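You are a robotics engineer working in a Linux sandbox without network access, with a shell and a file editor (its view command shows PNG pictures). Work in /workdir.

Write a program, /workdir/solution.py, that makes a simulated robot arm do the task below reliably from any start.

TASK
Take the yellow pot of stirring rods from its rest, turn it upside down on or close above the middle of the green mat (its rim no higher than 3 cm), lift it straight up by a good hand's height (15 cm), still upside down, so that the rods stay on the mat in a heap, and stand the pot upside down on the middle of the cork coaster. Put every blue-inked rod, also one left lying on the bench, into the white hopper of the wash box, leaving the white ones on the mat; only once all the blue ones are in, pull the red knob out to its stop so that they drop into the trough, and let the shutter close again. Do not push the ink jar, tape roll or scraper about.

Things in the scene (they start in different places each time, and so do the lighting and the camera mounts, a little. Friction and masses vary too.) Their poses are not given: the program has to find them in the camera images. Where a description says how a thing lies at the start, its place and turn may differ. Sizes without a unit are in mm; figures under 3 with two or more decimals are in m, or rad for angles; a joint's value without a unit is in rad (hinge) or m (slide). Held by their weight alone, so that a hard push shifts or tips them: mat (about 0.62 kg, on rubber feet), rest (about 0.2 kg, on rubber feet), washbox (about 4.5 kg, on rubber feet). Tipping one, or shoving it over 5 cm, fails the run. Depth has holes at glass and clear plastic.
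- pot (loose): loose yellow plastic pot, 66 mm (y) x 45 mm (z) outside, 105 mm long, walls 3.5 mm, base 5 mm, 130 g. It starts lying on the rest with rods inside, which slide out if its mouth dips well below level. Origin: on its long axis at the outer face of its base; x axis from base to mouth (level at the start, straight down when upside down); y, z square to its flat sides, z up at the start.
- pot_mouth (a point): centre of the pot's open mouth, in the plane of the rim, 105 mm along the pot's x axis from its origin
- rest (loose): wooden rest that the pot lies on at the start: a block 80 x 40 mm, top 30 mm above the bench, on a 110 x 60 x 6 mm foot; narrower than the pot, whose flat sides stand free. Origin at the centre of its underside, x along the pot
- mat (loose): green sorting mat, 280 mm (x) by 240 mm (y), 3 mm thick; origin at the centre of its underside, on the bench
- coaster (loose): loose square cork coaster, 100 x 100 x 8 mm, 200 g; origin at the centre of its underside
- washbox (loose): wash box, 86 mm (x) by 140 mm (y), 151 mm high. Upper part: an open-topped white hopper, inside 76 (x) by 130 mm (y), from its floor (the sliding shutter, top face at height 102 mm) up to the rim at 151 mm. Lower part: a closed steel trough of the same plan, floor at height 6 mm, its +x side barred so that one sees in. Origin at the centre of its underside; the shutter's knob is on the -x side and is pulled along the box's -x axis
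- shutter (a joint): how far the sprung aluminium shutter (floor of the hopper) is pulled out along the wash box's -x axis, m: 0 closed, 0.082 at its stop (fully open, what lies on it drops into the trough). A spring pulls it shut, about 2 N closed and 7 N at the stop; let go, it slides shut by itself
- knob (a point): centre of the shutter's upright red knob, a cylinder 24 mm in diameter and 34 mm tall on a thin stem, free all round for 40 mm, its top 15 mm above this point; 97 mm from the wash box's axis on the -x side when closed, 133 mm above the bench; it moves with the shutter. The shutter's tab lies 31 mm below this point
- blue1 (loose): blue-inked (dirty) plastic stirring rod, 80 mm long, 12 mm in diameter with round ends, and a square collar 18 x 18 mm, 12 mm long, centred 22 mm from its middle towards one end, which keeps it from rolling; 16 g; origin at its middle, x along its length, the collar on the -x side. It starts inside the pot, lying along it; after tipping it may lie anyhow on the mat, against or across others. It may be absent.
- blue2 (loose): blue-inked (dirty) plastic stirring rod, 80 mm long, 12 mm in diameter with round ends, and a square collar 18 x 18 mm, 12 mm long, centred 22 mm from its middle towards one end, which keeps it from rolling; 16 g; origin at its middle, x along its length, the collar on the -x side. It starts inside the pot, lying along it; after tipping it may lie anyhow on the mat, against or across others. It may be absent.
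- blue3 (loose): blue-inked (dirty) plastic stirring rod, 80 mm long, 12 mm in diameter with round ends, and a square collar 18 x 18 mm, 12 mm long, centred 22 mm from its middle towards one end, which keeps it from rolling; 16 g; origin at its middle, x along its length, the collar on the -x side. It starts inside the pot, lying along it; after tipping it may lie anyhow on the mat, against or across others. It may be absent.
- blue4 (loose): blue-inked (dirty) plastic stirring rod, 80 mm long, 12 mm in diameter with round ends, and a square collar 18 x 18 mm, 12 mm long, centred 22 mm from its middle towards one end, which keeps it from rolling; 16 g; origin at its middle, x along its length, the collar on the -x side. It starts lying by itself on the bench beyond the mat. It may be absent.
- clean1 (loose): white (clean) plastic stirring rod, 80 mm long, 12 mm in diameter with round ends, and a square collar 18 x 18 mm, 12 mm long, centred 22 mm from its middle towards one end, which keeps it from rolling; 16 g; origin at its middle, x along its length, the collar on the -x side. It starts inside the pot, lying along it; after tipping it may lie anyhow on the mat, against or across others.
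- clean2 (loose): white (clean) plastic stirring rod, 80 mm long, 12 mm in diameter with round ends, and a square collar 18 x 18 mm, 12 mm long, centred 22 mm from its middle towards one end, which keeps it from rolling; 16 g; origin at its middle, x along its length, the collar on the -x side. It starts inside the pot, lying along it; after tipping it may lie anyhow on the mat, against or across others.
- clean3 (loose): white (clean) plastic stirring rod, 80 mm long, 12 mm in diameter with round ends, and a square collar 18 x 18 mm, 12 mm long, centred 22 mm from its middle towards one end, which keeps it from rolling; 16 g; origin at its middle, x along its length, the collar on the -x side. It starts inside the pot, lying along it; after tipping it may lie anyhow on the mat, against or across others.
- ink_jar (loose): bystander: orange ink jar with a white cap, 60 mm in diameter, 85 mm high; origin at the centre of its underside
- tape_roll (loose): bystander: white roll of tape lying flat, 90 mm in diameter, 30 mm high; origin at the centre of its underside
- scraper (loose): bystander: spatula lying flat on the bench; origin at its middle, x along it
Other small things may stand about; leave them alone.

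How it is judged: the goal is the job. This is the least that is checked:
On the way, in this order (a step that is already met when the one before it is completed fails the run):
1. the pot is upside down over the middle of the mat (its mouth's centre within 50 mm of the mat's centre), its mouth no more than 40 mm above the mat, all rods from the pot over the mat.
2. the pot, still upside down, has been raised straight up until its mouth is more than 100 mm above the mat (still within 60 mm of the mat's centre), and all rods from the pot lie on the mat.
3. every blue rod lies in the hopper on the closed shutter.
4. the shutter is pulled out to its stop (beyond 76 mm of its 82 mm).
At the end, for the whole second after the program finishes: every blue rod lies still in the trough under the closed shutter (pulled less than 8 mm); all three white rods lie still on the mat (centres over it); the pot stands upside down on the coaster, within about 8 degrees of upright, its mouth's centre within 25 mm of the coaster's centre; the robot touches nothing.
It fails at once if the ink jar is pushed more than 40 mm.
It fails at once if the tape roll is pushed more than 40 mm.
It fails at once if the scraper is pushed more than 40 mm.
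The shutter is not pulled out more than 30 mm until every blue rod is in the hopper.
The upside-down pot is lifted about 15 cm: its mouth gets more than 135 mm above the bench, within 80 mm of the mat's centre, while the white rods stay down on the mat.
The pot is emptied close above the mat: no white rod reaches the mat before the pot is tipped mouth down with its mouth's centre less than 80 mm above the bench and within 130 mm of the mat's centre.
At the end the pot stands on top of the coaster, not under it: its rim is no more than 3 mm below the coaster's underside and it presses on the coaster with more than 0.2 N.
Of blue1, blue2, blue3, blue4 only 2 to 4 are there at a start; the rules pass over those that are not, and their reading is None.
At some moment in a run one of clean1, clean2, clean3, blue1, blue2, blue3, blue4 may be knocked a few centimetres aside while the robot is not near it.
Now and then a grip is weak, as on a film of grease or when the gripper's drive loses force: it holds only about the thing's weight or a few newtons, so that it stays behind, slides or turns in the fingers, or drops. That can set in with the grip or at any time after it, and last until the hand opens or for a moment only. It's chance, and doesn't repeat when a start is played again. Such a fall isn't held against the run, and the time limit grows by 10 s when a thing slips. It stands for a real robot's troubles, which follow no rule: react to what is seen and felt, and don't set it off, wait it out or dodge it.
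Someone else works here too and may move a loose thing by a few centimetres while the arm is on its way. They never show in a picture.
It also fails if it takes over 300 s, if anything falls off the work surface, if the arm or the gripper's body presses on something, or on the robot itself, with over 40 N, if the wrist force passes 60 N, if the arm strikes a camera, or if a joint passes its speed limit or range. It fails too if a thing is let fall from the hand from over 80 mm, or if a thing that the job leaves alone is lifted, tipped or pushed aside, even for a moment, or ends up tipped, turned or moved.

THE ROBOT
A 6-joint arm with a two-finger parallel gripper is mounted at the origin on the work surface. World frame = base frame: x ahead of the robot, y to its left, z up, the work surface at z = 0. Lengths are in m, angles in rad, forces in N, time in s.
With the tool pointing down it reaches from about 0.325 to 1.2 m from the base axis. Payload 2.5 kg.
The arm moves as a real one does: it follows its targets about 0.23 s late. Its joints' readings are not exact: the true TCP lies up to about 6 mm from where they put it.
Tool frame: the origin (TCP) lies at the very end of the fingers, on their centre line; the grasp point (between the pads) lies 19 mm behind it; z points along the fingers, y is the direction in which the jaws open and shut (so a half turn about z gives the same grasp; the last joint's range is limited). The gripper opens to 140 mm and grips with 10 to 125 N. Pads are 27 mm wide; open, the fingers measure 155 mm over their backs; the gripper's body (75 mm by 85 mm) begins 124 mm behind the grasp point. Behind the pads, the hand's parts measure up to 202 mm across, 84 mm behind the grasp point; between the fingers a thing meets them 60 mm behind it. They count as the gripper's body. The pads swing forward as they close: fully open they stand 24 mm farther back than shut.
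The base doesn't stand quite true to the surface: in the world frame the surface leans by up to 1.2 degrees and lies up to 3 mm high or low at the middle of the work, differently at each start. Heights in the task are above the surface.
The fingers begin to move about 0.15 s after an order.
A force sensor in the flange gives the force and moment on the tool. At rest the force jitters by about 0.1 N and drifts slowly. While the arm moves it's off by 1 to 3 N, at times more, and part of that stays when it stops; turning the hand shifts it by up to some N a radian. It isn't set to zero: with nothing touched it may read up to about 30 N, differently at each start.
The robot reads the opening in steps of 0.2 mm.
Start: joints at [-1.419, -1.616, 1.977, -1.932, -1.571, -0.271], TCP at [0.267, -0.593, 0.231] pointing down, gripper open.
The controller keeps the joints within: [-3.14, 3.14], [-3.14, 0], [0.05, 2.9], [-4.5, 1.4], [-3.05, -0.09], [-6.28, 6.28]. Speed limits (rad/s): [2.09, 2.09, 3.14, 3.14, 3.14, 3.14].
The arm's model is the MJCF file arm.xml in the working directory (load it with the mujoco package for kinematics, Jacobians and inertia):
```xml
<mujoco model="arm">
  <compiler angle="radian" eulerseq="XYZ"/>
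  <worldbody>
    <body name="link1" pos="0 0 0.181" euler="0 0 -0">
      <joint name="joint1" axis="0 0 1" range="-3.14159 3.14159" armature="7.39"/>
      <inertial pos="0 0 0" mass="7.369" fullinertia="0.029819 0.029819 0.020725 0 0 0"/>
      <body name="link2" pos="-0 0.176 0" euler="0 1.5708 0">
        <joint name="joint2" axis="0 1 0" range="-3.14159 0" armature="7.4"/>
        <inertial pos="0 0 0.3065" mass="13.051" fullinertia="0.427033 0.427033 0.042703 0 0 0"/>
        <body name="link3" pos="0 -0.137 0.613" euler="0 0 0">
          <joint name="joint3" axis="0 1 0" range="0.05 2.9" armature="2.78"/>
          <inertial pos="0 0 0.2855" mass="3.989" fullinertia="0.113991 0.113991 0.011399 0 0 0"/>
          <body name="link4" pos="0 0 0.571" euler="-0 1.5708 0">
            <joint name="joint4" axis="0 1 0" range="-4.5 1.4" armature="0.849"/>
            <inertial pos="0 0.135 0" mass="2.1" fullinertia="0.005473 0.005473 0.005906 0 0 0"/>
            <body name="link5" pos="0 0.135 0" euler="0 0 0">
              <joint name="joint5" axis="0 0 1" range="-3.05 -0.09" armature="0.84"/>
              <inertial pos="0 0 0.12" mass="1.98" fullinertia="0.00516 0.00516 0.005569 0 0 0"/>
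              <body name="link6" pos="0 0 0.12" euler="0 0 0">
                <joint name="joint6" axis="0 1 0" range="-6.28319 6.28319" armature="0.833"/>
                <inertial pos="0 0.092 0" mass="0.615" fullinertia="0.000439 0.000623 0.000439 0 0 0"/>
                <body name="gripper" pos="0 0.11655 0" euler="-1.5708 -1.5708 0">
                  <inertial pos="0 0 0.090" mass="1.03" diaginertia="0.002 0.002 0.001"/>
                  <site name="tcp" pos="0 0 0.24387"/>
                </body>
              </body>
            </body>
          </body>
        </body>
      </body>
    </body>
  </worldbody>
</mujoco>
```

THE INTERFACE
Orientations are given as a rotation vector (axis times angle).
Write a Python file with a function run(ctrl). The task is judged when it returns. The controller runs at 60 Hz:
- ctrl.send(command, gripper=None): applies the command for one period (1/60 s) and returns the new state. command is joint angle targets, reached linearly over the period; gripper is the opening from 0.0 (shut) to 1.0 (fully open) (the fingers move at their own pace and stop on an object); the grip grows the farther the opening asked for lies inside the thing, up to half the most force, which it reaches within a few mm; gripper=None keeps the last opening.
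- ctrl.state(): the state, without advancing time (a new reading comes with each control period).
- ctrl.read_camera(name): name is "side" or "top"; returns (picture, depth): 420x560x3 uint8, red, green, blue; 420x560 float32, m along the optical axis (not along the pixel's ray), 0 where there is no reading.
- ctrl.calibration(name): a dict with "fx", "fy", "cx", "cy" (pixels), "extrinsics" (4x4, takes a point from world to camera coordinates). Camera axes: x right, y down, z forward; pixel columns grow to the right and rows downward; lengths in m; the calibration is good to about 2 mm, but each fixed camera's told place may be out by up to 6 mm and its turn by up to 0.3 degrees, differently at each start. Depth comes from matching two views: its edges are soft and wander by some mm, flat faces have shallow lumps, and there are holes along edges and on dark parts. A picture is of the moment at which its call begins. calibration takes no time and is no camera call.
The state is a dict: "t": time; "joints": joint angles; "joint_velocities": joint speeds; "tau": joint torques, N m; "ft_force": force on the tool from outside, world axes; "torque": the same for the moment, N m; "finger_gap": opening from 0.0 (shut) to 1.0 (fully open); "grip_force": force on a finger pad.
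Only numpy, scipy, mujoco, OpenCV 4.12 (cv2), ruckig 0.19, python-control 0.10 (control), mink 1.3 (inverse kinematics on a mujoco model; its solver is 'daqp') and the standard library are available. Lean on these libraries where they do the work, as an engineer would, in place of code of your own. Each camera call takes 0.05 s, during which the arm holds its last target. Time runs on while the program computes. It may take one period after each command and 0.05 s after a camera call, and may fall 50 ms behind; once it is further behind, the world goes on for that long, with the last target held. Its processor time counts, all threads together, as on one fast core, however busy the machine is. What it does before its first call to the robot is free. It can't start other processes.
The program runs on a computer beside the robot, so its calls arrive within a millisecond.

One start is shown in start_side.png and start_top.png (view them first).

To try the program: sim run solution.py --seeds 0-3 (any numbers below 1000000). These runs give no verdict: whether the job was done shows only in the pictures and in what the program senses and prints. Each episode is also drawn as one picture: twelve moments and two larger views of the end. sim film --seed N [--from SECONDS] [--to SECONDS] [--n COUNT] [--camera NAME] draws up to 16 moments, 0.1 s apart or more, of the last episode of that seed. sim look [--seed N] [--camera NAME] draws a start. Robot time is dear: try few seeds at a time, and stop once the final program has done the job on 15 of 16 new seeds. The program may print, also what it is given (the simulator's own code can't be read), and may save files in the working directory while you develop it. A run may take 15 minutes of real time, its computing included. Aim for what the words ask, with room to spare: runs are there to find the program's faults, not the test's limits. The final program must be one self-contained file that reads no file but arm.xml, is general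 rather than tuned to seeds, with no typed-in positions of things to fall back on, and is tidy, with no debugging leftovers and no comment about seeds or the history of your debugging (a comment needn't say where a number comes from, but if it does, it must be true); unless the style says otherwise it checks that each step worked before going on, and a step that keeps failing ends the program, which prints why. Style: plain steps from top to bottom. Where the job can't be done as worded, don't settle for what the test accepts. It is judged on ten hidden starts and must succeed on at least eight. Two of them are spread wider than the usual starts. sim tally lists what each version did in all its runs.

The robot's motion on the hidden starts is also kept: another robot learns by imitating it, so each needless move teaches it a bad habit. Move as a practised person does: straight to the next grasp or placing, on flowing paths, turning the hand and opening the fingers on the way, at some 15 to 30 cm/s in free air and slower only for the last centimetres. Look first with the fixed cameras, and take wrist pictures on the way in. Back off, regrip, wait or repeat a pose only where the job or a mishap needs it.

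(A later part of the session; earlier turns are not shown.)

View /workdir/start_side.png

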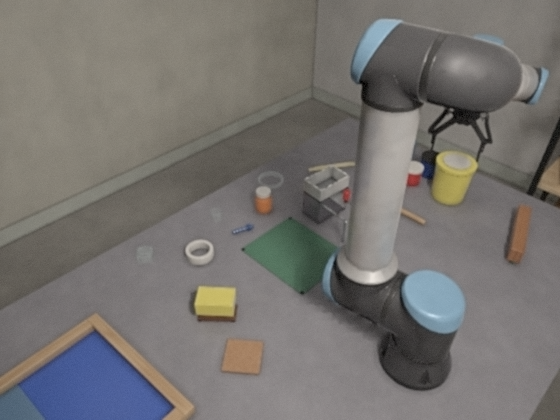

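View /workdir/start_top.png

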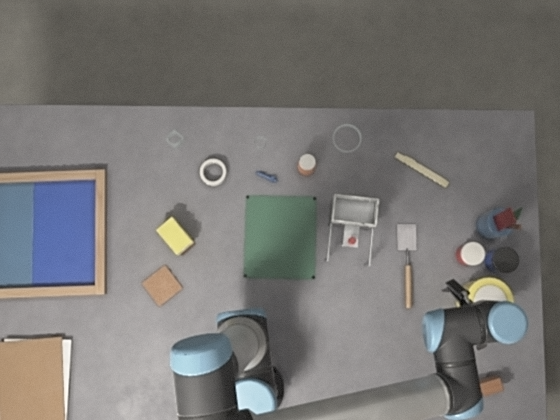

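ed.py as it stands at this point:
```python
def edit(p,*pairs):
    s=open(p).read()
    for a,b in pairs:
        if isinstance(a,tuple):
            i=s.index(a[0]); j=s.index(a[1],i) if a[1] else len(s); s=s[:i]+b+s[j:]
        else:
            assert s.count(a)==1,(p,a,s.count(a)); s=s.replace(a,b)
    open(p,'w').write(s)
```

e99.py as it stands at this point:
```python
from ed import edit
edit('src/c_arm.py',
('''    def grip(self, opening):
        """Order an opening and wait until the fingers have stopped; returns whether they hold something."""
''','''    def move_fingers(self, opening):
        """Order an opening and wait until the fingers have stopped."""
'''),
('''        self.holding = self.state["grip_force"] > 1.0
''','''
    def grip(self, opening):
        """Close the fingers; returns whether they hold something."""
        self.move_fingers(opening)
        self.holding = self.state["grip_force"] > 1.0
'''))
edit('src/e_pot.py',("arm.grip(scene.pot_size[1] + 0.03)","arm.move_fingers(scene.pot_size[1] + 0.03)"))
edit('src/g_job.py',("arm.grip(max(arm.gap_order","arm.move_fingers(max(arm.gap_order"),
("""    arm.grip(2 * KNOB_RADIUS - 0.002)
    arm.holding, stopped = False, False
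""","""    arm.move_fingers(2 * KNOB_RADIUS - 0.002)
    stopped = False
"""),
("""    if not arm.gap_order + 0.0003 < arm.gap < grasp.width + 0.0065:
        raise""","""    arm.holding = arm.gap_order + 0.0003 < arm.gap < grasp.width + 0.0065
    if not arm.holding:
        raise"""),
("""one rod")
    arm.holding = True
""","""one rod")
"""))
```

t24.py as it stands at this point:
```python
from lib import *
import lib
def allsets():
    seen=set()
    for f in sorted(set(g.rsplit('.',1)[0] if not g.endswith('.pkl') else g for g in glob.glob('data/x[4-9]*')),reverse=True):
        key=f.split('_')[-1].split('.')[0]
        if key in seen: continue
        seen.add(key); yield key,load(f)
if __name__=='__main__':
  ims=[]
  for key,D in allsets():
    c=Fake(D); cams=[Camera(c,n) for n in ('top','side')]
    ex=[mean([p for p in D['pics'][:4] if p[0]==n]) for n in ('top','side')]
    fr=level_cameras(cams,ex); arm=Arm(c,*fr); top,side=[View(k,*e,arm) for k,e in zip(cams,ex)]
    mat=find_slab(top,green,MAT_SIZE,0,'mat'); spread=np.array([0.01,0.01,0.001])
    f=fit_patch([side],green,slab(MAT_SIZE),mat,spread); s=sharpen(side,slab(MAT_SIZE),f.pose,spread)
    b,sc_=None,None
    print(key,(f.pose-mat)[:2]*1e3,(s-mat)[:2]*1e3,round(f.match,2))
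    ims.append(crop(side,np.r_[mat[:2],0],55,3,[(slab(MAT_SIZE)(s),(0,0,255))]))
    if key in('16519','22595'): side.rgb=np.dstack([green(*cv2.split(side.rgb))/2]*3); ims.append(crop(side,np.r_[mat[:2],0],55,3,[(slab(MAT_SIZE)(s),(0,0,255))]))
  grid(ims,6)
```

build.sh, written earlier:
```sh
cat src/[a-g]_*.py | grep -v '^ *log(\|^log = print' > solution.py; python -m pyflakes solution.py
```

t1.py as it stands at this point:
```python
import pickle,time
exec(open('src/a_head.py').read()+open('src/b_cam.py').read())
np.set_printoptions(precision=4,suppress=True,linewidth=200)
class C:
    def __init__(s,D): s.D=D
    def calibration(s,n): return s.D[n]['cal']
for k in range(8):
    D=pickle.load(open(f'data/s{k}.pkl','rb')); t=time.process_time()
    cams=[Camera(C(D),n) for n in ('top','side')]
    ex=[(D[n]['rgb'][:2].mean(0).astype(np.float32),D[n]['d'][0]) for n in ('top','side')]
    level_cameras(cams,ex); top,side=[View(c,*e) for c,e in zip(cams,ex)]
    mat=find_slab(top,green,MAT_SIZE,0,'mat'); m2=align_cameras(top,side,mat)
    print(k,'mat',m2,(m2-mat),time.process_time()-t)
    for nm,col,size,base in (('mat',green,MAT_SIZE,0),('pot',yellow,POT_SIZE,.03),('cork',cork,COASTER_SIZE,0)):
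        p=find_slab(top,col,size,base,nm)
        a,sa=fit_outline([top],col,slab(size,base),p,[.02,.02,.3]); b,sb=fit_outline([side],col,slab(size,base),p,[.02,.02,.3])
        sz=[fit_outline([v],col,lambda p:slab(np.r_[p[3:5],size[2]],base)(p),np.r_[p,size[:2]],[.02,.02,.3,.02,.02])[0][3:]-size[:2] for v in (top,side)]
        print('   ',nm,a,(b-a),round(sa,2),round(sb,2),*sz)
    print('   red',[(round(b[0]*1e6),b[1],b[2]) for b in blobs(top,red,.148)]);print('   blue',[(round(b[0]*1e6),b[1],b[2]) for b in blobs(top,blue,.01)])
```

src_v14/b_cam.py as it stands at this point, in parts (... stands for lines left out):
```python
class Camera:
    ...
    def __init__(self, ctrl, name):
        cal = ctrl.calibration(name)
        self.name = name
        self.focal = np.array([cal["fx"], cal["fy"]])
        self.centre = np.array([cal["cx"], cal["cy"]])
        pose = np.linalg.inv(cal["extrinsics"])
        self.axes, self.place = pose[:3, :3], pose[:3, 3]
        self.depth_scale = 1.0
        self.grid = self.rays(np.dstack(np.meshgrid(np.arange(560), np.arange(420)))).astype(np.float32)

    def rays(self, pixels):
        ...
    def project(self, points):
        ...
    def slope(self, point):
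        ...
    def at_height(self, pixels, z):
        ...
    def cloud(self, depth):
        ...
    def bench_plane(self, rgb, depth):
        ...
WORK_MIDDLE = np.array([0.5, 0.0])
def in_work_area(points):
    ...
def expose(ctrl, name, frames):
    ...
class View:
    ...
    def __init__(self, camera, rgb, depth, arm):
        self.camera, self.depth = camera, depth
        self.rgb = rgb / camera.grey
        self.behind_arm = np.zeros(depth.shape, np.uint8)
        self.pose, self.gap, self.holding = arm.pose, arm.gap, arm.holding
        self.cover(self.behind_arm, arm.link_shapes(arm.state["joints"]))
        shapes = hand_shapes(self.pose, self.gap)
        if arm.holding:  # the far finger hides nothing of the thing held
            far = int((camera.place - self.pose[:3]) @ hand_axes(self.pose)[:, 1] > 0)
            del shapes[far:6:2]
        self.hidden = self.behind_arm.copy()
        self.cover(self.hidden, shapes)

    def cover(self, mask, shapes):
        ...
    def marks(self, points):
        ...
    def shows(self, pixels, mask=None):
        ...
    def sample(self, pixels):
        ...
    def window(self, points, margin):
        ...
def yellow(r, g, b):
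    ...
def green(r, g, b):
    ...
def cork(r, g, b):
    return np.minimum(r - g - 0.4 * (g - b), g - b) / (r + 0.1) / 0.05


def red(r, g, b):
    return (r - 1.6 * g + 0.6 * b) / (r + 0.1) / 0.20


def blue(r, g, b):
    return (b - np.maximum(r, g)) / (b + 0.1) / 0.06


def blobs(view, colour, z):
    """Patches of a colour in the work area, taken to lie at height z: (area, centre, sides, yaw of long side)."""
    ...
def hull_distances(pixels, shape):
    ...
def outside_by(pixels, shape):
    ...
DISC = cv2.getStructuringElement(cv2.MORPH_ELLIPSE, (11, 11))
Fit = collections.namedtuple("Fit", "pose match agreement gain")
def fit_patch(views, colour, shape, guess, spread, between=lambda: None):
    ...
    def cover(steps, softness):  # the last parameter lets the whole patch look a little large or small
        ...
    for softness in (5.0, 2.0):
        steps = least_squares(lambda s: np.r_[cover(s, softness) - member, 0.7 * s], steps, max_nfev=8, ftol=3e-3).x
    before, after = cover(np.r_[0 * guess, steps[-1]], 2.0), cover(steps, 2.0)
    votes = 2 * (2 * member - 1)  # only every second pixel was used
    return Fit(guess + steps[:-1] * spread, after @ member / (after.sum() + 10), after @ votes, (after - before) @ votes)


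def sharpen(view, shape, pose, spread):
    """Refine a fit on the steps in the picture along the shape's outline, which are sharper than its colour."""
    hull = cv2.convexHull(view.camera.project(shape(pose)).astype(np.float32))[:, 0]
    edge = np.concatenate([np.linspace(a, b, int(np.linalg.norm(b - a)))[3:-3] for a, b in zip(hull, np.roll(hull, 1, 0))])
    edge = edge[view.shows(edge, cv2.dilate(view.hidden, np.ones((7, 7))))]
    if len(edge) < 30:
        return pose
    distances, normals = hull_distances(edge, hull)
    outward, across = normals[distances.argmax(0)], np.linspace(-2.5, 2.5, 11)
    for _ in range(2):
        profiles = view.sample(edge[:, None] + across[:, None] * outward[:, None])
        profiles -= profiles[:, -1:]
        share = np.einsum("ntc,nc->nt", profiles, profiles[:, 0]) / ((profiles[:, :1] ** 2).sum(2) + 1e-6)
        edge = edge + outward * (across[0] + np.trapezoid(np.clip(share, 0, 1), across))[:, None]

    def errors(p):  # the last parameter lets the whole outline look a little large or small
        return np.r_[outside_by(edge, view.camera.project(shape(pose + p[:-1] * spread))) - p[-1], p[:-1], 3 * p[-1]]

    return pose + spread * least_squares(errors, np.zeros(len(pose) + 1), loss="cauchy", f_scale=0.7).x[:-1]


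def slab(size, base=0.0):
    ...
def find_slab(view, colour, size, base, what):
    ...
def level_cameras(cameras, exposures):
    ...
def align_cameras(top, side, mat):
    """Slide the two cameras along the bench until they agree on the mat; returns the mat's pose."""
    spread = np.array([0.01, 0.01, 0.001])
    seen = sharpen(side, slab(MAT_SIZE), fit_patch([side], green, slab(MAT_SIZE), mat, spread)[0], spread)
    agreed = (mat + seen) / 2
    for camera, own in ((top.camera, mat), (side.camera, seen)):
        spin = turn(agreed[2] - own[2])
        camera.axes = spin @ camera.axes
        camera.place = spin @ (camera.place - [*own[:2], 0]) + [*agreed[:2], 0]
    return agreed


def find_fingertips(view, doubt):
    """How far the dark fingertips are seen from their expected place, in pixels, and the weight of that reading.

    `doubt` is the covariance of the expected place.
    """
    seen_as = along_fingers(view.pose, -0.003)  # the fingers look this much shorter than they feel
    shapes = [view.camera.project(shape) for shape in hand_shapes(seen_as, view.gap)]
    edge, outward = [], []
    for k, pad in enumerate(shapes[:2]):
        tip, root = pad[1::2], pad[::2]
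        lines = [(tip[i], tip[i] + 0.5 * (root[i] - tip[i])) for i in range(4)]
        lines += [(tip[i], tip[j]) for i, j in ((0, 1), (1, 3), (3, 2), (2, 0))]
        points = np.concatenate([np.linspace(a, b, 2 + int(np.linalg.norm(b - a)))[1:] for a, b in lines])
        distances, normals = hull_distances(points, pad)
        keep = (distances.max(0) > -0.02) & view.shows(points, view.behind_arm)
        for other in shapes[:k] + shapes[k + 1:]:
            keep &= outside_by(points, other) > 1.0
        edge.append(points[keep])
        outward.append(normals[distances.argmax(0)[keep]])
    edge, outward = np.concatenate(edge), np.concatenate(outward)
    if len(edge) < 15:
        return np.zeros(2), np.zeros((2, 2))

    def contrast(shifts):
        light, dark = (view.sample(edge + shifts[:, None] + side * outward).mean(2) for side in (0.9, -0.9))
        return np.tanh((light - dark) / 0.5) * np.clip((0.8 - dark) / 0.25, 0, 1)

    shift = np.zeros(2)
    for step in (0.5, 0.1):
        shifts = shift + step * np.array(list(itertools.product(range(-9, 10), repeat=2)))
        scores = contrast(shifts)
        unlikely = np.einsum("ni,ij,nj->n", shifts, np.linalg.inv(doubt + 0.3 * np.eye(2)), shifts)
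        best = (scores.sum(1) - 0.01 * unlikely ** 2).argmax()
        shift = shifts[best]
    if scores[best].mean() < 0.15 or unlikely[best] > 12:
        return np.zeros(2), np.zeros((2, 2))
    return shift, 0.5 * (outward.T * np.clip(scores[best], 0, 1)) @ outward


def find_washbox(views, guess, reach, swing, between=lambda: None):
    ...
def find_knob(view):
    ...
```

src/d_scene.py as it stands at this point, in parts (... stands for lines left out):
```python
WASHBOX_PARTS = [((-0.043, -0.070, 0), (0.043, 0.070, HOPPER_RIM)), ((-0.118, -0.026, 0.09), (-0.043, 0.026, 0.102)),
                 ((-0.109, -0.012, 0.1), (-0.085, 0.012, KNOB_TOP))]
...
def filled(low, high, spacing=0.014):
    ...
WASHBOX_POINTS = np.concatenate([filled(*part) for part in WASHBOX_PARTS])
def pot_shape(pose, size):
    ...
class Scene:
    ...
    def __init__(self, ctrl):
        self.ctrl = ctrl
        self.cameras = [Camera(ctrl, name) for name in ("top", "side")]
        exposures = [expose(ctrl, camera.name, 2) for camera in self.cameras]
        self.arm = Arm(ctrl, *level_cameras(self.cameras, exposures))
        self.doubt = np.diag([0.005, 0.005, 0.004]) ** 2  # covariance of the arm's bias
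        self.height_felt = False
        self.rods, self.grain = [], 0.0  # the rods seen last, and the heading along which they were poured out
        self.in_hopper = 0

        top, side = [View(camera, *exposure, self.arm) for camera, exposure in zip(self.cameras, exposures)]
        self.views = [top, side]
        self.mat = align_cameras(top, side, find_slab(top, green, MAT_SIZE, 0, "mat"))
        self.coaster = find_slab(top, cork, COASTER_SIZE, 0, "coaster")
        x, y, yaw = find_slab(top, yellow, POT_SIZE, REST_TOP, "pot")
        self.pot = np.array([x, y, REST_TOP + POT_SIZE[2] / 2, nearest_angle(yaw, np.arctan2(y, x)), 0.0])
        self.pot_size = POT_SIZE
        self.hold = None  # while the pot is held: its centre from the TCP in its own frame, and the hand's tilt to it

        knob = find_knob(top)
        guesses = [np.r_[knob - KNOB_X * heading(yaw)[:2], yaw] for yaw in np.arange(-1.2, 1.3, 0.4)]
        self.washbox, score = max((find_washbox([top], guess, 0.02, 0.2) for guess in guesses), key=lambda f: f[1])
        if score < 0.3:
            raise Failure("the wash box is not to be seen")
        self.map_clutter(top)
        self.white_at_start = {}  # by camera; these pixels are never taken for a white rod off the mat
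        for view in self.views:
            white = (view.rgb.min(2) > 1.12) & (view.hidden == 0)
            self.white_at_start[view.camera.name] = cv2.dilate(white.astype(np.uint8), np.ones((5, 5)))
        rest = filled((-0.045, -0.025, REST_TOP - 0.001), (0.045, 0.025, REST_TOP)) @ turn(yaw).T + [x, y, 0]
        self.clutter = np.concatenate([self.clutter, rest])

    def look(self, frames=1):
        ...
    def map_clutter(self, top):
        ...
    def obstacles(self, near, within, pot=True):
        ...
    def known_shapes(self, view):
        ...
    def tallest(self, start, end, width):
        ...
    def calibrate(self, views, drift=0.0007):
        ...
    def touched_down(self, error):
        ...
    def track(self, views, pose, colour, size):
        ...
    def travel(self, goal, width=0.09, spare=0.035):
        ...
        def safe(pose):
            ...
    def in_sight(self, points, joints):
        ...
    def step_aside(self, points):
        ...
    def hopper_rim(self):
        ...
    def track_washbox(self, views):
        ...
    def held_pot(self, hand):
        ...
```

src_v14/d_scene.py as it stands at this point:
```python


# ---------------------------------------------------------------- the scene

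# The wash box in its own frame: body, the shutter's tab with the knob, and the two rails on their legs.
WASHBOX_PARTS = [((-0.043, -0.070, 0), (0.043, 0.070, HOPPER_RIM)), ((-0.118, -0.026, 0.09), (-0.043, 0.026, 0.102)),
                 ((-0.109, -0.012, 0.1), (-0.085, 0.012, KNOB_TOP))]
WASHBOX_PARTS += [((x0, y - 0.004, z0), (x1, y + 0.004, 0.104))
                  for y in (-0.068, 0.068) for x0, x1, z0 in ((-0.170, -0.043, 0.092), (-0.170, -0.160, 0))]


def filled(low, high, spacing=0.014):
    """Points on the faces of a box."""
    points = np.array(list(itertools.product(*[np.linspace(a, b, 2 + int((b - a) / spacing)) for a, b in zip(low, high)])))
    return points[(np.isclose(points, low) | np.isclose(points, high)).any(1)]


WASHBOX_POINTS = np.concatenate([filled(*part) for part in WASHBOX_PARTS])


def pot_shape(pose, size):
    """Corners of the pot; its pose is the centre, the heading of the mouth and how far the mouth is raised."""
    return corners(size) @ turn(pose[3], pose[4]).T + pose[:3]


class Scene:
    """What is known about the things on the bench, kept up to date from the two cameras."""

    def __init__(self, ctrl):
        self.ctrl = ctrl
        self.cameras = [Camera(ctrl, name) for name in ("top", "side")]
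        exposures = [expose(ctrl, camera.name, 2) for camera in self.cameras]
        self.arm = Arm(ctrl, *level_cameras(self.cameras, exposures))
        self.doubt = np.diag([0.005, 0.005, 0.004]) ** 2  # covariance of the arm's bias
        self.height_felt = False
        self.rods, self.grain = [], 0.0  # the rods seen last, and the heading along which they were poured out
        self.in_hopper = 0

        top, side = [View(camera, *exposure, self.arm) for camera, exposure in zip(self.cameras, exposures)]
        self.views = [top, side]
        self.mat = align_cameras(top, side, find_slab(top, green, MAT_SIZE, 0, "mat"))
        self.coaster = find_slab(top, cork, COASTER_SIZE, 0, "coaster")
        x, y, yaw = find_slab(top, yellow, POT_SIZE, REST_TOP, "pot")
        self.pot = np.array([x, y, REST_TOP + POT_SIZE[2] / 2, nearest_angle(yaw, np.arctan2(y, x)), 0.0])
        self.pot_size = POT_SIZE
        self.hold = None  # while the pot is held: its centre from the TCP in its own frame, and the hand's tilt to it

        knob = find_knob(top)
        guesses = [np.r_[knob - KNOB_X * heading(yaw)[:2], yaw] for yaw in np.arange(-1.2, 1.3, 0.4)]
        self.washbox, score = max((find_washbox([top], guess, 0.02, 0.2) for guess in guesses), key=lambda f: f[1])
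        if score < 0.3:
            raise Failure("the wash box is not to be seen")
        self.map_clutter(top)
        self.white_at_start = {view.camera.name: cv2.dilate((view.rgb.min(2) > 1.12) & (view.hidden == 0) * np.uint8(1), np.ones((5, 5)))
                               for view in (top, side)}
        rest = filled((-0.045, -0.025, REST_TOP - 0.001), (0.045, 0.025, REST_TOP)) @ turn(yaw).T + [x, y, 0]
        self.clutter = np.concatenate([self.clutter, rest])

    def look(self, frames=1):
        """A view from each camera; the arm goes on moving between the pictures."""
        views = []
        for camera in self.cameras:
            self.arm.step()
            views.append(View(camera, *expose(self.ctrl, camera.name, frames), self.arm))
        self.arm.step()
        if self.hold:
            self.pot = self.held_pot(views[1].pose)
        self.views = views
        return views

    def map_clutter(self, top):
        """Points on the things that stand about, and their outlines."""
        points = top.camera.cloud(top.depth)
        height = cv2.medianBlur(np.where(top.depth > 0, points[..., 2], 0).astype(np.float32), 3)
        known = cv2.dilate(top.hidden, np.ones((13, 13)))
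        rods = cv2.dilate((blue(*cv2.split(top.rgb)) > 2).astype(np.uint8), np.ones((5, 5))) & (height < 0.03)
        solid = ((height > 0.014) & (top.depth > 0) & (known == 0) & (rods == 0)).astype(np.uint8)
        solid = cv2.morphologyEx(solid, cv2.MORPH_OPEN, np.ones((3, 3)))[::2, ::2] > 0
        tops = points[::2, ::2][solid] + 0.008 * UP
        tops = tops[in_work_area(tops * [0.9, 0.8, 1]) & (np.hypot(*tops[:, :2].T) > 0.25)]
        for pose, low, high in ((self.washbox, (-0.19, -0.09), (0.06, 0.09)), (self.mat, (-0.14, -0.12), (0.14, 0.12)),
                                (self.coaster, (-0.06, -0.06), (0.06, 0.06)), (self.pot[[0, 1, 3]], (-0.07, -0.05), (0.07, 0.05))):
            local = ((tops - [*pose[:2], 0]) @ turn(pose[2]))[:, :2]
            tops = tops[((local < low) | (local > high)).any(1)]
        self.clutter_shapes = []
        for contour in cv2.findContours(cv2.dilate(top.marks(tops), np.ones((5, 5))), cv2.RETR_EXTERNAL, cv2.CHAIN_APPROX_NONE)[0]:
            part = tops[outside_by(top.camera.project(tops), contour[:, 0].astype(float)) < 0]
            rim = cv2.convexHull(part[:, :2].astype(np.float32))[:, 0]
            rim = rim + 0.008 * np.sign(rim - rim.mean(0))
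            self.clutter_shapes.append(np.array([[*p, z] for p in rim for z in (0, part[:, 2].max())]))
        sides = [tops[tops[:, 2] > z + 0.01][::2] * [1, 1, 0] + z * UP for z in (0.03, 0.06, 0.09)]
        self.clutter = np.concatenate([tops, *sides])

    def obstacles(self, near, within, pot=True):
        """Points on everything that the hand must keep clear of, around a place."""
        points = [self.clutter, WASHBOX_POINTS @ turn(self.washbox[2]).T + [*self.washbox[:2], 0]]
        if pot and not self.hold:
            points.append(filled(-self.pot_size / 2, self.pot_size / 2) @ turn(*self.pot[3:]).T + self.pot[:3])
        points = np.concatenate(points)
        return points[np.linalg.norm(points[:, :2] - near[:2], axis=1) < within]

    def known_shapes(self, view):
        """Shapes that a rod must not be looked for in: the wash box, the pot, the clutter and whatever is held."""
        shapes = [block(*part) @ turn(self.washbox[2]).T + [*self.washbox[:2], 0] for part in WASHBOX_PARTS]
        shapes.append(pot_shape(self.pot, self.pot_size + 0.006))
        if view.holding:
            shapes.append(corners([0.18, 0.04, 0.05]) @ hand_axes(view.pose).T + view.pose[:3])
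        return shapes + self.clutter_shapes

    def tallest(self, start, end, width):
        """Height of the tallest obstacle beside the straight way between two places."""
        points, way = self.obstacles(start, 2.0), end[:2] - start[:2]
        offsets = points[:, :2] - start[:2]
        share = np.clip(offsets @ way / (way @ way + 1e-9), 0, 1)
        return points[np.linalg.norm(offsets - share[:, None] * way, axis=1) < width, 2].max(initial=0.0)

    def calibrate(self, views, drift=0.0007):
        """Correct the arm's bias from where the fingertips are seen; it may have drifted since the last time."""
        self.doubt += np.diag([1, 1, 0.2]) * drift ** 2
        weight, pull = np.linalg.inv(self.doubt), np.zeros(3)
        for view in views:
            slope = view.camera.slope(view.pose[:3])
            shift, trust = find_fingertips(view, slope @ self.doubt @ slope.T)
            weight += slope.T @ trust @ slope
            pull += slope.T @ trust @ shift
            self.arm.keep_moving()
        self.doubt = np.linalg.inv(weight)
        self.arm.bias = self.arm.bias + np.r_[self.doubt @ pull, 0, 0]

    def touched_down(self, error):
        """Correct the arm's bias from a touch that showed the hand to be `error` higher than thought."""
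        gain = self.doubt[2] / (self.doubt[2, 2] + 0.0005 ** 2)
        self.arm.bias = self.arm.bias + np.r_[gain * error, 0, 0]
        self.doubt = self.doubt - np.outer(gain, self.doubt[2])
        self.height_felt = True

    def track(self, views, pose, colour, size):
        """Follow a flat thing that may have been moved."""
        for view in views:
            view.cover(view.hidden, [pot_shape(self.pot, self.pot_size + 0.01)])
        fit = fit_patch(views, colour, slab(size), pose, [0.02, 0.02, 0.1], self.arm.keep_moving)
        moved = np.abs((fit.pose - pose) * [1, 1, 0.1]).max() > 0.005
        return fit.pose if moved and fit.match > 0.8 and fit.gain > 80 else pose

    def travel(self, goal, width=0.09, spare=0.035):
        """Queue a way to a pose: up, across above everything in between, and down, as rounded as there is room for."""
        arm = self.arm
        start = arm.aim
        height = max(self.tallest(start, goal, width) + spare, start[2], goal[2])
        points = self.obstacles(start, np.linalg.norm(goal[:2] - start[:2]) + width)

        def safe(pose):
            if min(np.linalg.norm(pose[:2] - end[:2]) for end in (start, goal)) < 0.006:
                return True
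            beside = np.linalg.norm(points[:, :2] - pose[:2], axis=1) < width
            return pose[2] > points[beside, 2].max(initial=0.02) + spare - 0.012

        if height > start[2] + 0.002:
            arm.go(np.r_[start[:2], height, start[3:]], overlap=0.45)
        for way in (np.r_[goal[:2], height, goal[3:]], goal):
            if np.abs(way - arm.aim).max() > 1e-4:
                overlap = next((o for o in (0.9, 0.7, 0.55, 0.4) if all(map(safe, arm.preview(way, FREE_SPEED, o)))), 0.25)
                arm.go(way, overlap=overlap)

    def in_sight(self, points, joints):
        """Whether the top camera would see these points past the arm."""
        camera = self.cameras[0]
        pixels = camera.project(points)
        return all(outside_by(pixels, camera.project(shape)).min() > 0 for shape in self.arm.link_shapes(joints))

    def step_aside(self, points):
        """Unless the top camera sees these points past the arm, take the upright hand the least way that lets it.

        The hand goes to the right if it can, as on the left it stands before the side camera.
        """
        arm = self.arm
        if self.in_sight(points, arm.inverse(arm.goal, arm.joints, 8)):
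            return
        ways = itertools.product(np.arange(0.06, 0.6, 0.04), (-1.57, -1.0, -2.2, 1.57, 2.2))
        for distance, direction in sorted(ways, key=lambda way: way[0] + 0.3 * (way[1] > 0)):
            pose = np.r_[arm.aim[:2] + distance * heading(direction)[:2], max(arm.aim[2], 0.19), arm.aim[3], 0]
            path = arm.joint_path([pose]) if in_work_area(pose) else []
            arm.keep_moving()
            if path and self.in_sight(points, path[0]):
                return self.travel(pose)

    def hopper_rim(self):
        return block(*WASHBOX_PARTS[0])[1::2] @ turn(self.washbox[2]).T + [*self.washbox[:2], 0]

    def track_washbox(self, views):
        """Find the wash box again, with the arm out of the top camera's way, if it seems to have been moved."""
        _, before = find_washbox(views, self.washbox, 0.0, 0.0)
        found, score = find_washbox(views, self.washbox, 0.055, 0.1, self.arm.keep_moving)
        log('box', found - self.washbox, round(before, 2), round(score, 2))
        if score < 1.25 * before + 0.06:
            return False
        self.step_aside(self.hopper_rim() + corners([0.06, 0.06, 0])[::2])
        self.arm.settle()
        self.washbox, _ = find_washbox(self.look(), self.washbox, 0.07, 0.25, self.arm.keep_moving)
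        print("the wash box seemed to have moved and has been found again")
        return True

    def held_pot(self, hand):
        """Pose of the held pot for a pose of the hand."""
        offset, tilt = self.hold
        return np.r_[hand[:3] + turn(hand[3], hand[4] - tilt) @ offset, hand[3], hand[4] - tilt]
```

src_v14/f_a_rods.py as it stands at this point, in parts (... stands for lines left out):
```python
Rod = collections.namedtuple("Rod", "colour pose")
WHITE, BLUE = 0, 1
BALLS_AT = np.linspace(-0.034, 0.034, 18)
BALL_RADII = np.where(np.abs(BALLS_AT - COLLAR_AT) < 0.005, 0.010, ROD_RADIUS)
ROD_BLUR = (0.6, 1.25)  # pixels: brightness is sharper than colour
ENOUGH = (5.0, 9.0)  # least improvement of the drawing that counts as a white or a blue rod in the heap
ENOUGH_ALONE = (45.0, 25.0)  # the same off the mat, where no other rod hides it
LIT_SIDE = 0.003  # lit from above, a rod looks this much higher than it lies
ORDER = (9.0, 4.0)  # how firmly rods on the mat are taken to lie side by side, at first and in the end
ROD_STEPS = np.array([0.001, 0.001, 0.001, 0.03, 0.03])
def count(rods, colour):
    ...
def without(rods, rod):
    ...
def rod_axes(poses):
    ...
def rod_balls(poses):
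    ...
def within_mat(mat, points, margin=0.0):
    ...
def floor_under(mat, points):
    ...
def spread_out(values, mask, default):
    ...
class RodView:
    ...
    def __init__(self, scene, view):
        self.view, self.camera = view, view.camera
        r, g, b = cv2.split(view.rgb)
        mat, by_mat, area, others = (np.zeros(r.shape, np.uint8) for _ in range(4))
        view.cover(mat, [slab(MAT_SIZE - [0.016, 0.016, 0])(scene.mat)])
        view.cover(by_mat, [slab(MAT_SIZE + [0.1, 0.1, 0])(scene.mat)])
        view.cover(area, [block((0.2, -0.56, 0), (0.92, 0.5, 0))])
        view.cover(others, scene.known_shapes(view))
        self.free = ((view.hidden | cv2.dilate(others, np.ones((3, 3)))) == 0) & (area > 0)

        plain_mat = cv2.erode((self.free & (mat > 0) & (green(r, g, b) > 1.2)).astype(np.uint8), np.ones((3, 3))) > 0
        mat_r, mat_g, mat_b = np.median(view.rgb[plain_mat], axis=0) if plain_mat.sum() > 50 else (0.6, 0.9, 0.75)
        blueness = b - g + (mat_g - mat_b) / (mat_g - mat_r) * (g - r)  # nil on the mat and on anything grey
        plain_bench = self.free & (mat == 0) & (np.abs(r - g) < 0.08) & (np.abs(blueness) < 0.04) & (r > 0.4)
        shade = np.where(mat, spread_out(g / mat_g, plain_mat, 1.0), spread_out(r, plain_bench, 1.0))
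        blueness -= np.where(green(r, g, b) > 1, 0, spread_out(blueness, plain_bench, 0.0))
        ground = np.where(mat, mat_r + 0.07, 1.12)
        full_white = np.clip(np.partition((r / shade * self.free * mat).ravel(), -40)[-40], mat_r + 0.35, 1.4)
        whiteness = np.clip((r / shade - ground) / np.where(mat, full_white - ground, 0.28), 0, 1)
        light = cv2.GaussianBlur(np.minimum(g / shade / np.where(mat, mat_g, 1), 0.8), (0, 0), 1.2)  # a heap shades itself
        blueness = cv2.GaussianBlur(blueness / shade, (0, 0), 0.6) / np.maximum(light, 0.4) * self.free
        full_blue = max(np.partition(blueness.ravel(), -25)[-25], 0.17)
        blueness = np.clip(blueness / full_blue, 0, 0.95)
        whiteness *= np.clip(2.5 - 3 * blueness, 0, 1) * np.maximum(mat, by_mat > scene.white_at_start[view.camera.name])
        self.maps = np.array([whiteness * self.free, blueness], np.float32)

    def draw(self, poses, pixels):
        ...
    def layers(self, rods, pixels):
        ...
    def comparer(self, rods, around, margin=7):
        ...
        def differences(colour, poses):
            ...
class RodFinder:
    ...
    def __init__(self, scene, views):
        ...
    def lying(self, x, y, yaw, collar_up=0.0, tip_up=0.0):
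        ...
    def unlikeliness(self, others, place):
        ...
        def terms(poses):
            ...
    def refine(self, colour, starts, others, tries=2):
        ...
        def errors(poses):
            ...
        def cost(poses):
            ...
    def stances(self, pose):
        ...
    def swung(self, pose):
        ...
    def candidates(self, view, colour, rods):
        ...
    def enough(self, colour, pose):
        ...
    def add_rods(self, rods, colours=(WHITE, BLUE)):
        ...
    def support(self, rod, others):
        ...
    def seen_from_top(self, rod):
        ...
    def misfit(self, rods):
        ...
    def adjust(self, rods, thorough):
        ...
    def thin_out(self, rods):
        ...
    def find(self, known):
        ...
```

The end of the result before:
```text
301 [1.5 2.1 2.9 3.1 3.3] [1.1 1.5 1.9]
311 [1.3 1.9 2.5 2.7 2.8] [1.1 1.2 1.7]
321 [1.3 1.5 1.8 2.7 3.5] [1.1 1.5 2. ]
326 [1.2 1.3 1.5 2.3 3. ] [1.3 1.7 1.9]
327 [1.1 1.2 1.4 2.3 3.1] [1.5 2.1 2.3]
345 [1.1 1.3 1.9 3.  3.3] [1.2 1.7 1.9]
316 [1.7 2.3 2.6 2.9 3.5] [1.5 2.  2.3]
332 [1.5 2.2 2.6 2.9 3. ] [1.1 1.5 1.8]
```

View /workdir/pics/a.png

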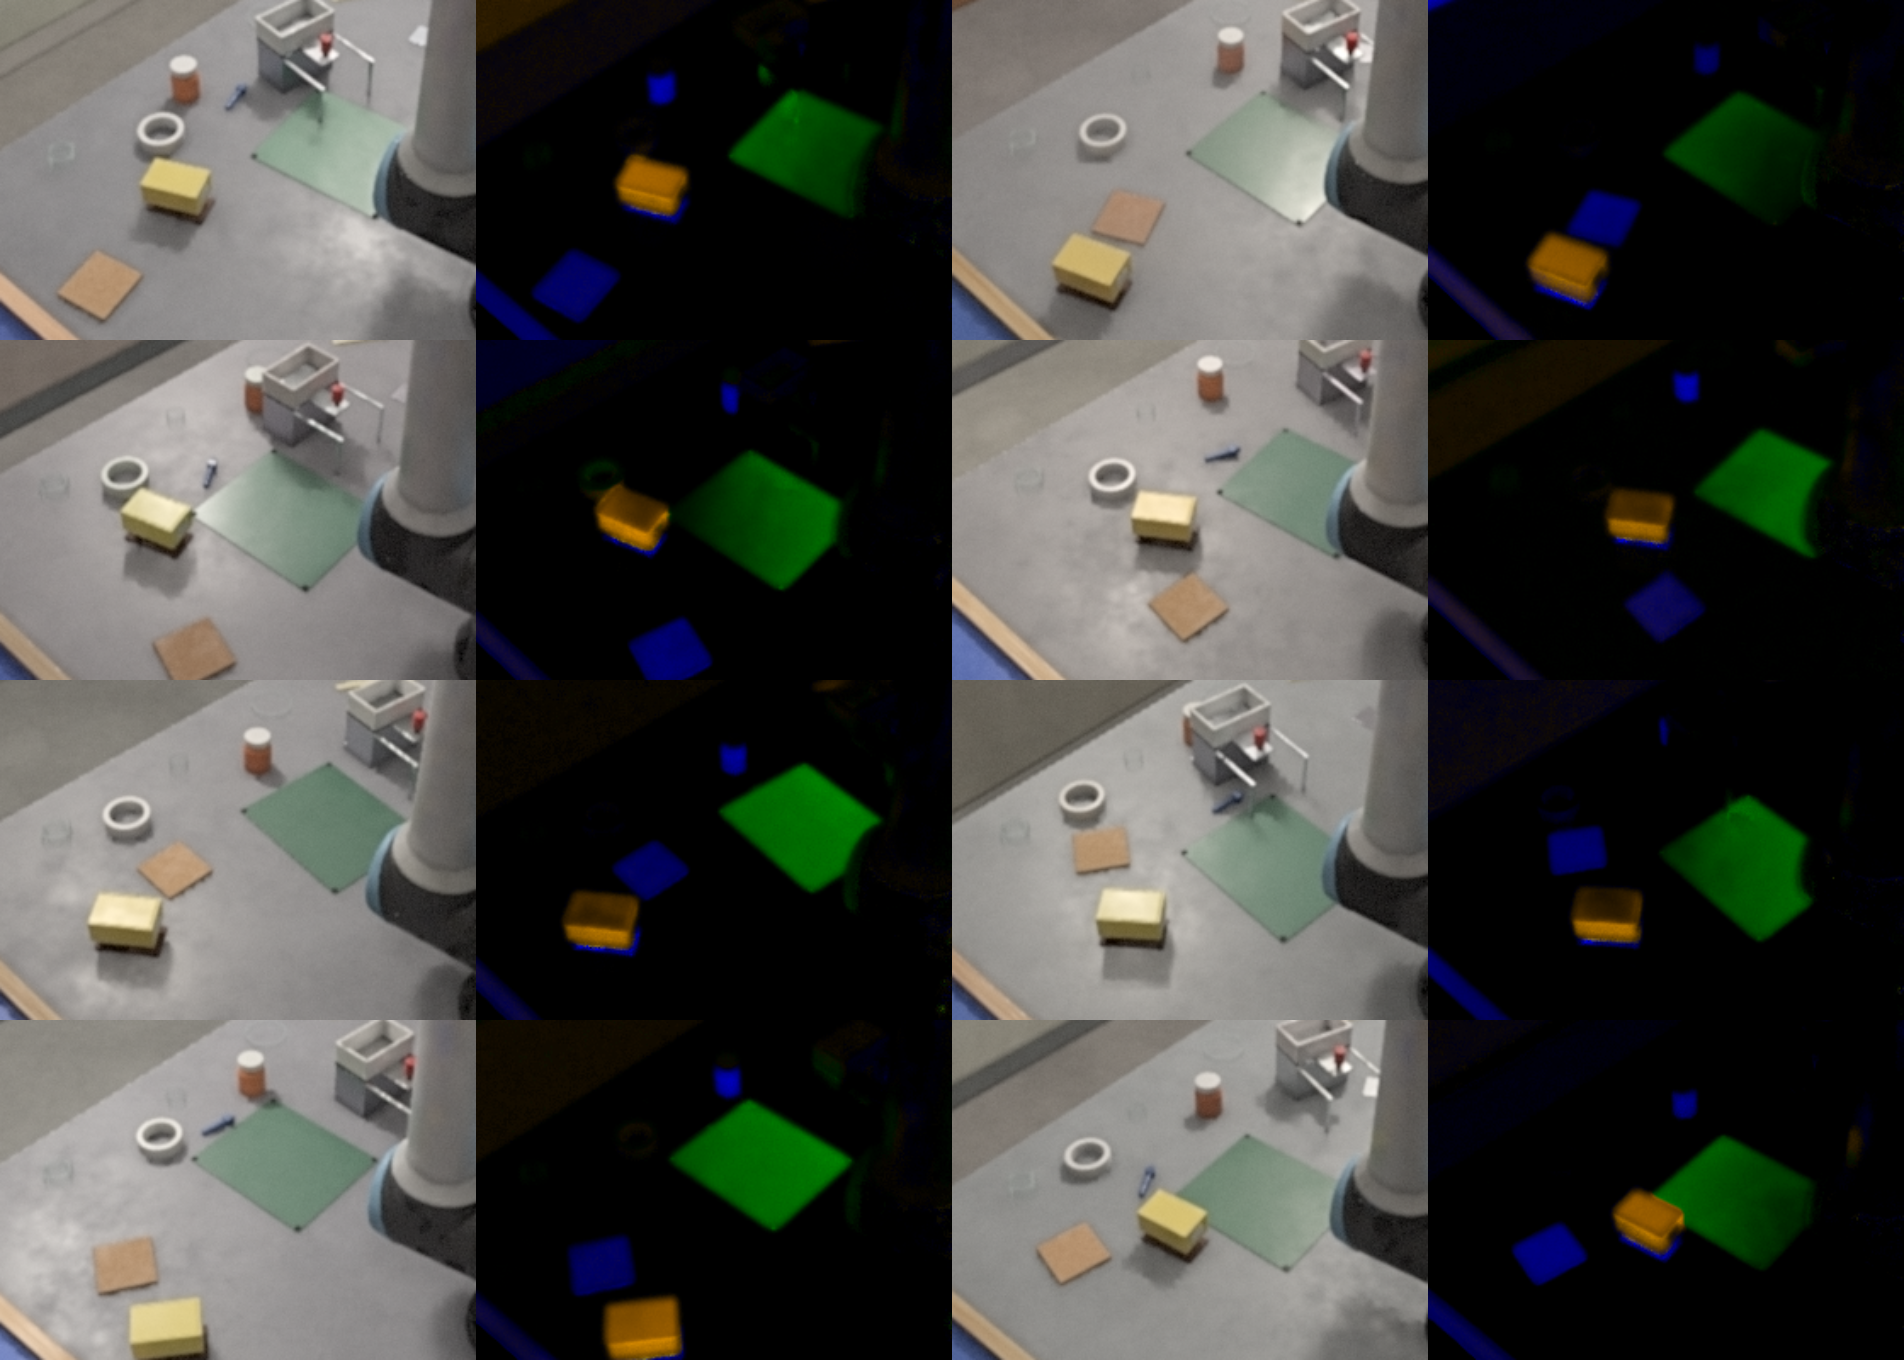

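```bash
cd /workdir && cat mkb.py; cat > e99.py <<'E'
from ed import edit
edit('src/b_cam.py',
("        self.rgb = rgb / camera.grey\n","        self.rgb = np.minimum(rgb / camera.grey, 255 / camera.grey.max())  # what is overexposed stays white\n"),
("""        self.depth_scale = 1.0
""","""        self.depth_scale = 1.0
        self.glare = np.zeros((420, 560), np.uint8)  # where the mat mirrors a light
"""),
("""    return (b - np.maximum(r, g)) / (b + 0.1) / 0.06
""","""    return (b - np.maximum(r, g)) / (b + 0.1) / 0.06 * darkness(r)
"""),
("""def blue(r, g, b):""","""def darkness(r):
    \"\"\"1 on anything that can be inked, 0 on bright metal, which may mirror a bluish light.\"\"\"
    return np.clip((1.35 - r) / 0.3, 0, 1)


def blue(r, g, b):"""),
("""def sharpen(view, shape, pose, spread):
    \"\"\"Refine a fit on the steps in the picture along the shape's outline, which are sharper than its colour.\"\"\"
    hull = cv2.convexHull(view.camera.project(shape(pose)).astype(np.float32))[:, 0]
    sides = zip(hull, np.roll(hull, 1, axis=0))
    edge = np.concatenate([np.linspace(a, b, int(np.linalg.norm(b - a)))[3:-3] for a, b in sides])
    edge = edge[view.shows(edge, cv2.dilate(view.hidden, np.ones((7, 7))))]
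    if len(edge) < 30:
        return pose
    distances, normals = hull_distances(edge, hull)
    outward, across = normals[distances.argmax(0)], np.linspace(-2.5, 2.5, 11)
""","""def visible_edge(view, points):
    \"\"\"Pixels along the outline of a convex shape that the robot does not hide, and their outward normals.\"\"\"
    hull = cv2.convexHull(view.camera.project(points).astype(np.float32))[:, 0]
    sides = zip(hull, np.roll(hull, 1, axis=0))
    edge = np.concatenate([np.linspace(a, b, int(np.linalg.norm(b - a)))[3:-3] for a, b in sides])
    edge = edge[view.shows(edge, cv2.dilate(view.hidden, np.ones((7, 7))))]
    distances, normals = hull_distances(edge, hull)
    return edge, normals[distances.argmax(0)]


def sharpen(view, shape, pose, spread):
    \"\"\"Refine a fit on the steps in the picture along the shape's outline, which are sharper than its colour.\"\"\"
    edge, outward = visible_edge(view, shape(pose))
    if len(edge) < 30:
        return pose
    across = np.linspace(-2.5, 2.5, 11)
"""),
("""    \"\"\"Slide the two cameras along the bench until they agree on the mat; returns the mat's pose.\"\"\"
    spread = np.array([0.01, 0.01, 0.001])
    seen = sharpen(side, slab(MAT_SIZE), fit_patch([side], green, slab(MAT_SIZE), mat, spread)[0], spread)
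""","""    \"\"\"Slide the two cameras along the bench until they agree on the mat; returns the mat's pose.

    The side camera goes by the mat's edges, as glare may rob it of the mat's colour.
    \"\"\"
    edge, outward = visible_edge(side, slab(MAT_SIZE)(mat))
    shifts = np.array(list(itertools.product(np.linspace(-0.02, 0.02, 21), repeat=2)))
    pixels = edge + shifts[:, None] @ side.camera.slope(np.r_[mat[:2], 0])[:, :2].T
    inner, outer = (side.sample(pixels + by * outward) for by in (-1.5, 1.5))
    greener = green(*cv2.split(inner)) - green(*cv2.split(outer))
    steps = np.tanh(np.abs(inner - outer).mean(2) / 0.2) + np.tanh(greener)
    seen = sharpen(side, slab(MAT_SIZE), mat + [*shifts[steps.sum(1).argmax()], 0], np.array([0.01, 0.01, 0.001]))
"""),
("""def find_fingertips(""","""def find_glare(view, mat):
    \"\"\"The pixels in and around which the empty mat looks bright and pale.\"\"\"
    on_mat = np.zeros_like(view.hidden)
    view.cover(on_mat, [slab(MAT_SIZE - [0.02, 0.02, 0])(mat)])
    r, g, b = cv2.split(cv2.GaussianBlur(view.rgb, (0, 0), 1.5))
    pale = on_mat & (view.hidden == 0) & (green(r, g, b) < 1.2) & (g > 1.0)
    return cv2.dilate(cv2.morphologyEx(pale, cv2.MORPH_OPEN, DISC), DISC, iterations=2)


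def find_fingertips("""),
)
edit('src/d_scene.py',
("""        for view in self.views:
            white =""","""        for view in self.views:
            view.camera.glare = find_glare(view, self.mat)
            white ="""),
("""        for view in views:
            view.cover(view.hidden, [pot""","""        for view in views:
            view.hidden |= view.camera.glare
            view.cover(view.hidden, [pot"""),
)
edit('src/f_a_rods.py',
("((view.hidden | cv2.dilate(","((view.hidden | view.camera.glare | cv2.dilate("),
("""        ground = np.where(mat, mat_r + 0.07, 1.12)
""","""        sheen = np.clip(spread_out(r / shade, plain_mat, mat_r) - mat_r - 0.02, 0, 0.15)
        ground = np.where(mat, mat_r + sheen + 0.07, 1.12)
"""),
("/ np.maximum(light, 0.4) * self.free","/ np.maximum(light, 0.4)\n        blueness *= darkness(r) * self.free"),
)
E
cp -r src src_v15; python e99.py; sh build.sh; cat > t26.py <<'E'
from t24 import *
for key,D in allsets():
    c=Fake(D); cams=[Camera(c,n) for n in ('top','side')]
    ex=[mean([p for p in D['pics'][:4] if p[0]==n]) for n in ('top','side')]
    fr=level_cameras(cams,ex); arm=Arm(c,*fr); top,side=[View(k,*e,arm) for k,e in zip(cams,ex)]
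    mat=find_slab(top,green,MAT_SIZE,0,'mat'); t=time.process_time(); a=align_cameras(top,side,mat); t=time.process_time()-t
    b1=find_washbox([top],np.r_[find_knob(top)+[.097,0],0],.04,.4); b2=find_washbox([side],b1[0],.03,.05)
    print(key,2e3*(a-mat)[:2],round(t,3),find_glare(top,a).sum(),find_glare(side,a).sum(),'box',(b2[0]-b1[0])*1e3,round(b1[1],2),round(b2[1],2))
E
python t26.py
```

```text
from lib import *
# all recorded surveys: (name, scene file, picture range, mat, grain, pot)
B=[]
GR={'11845':1.4,'14462':.3,'29729':-.85,'7326':.9,'12693':1.25,'16112':1.4,'20054':.4,'23350':-.5}
for f in sorted(glob.glob('data/x6_*'))+sorted(glob.glob('data/x4_*')):
    D,sc=replay(f); sc.mat=D['notes'][0][5]; sc.pot=np.r_[sc.coaster[:2],.06,0,-1.57]; sc.grain=GR[f[8:-4]]
    if f=='data/x4_14462.pkl': sc.grain=-.3
    for tag in ('heap','away'): B.append((f[5:-4]+tag,sc,views_of(sc,[p for p in D['pics'] if p[1]==tag][1:-1]),dict(mat=sc.mat,pot=sc.pot,grain=sc.grain)))
for f in sorted(glob.glob('data/x[7-9]_*.log')):
    D,sc=replay(f[:-4]); last=None
    for n in D['notes']:
        a,b=n['k']
        if b-a>2 and n['t']<(66 if '11845' in f else 95) and (not n['rods'] or any(r[0] for r in n['rods'])):
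            sc.arm.bias=n['bias']; sc.arm.holding=n['holding']; B.append((f[5:-4]+' %.0f'%n['t'],sc,views_of(sc,D['pics'][a:b]),dict(mat=n['mat'],pot=n['pot'],grain=n['grain'])))
print(len(B))
def bench():
    for name,sc,V,d in B: sc.__dict__.update(d); yield name,sc,V
if __name__=='__main__':
    ims=[]
    for name,sc,V in bench():
        if name in ('x7_20054 19','x7_20054 34','x7_11845 18','x7_11845 33','x7_11845 47'):
            F=RodFinder(sc,V); c=np.r_[sc.mat[:2]+[0,-.01],.01]
            for v,rv in zip(V,F.views):
                ims.append(crop(v,c,24,6)); k=v.rgb
                v.rgb=np.dstack([rv.maps[0],rv.maps[0]*0,rv.maps[1]])*2; ims.append(crop(v,c,24,6))
                if v is V[0]: h=np.where(v.depth>0,v.camera.cloud(v.depth)[...,2],-1); v.rgb=np.dstack([h/.02+.2]*3).astype(np.float32); ims.append(crop(v,c,24,6))
                v.rgb=k
    grid(ims,5)
5909 [ 6.7039 -0.6649] 0.01 0 0 box [ 2.5 -2.   7.5] 0.65 0.25
3799 [3.9379 5.5044] 0.011 0 0 box [ 5.7857 -1.7857 25.    ] 0.77 0.46
26899 [-8.8904  9.041 ] 0.01 0 0 box [1.     3.2857 0.    ] 0.83 0.36
24589 [-5.9666  3.2978] 0.011 0 0 box [  3.2857  -3.7857 -15.    ] 0.73 0.26
24230 [2.2261 5.2297] 0.01 0 0 box [ 1.  -0.5 25. ] 0.74 0.44
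22971 [-2.0362 -0.2584] 0.01 0 0 box [ 3.7857 -3.7857 17.5   ] 0.52 0.3
22595 [ 1.9969 -0.5611] 0.008 0 1930 box [ 0.  -2.   7.5] 0.81 0.68
20735 [ 5.1658 -2.6563] 0.01 0 0 box [ 3.7857 -3.2857 17.5   ] 0.81 0.62
18256 [ 2.1041 -7.0685] 0.01 0 0 box [ 2.7857 -1.     15.    ] 0.85 0.28
16519 [-2.9388  0.0302] 0.012 0 5276 box [-4.2857  2.      0.    ] 0.79 0.62
10425 [-2.6585 -3.2936] 0.013 0 0 box [2.  0.  7.5] 0.71 0.37
20054 [ 4.5892 -4.2   ] 0.012 0 0 box [ -1.5  -0.5 -25. ] 0.78 0.43
16112 [-1.2927  0.3274] 0.017 0 0 box [  1.5  -1.5 -15. ] 0.88 0.31
11845 [ 2.4941 -1.5862] 0.008 0 0 box [ 2.  0. 15.] 0.55 0.41
29729 [8.7145 5.3641] 0.011 0 0 box [ 1.5 -1.5 -7.5] 0.84 0.54
14462 [0.929  2.2545] 0.009 0 0 box [1.  0.5 0. ] 0.86 0.29
7326 [-4.6349  3.9176] 0.01 0 0 box [ 0.      3.7857 -7.5   ] 0.83 0.37
12693 [-0.6471  2.0376] 0.01 0 0 box [-1.     -5.2857  7.5   ] 0.66 0.45
23350 [0.1471 7.8841] 0.009 0 0 box [ 1.  -1.  17.5] 0.85 0.5
```

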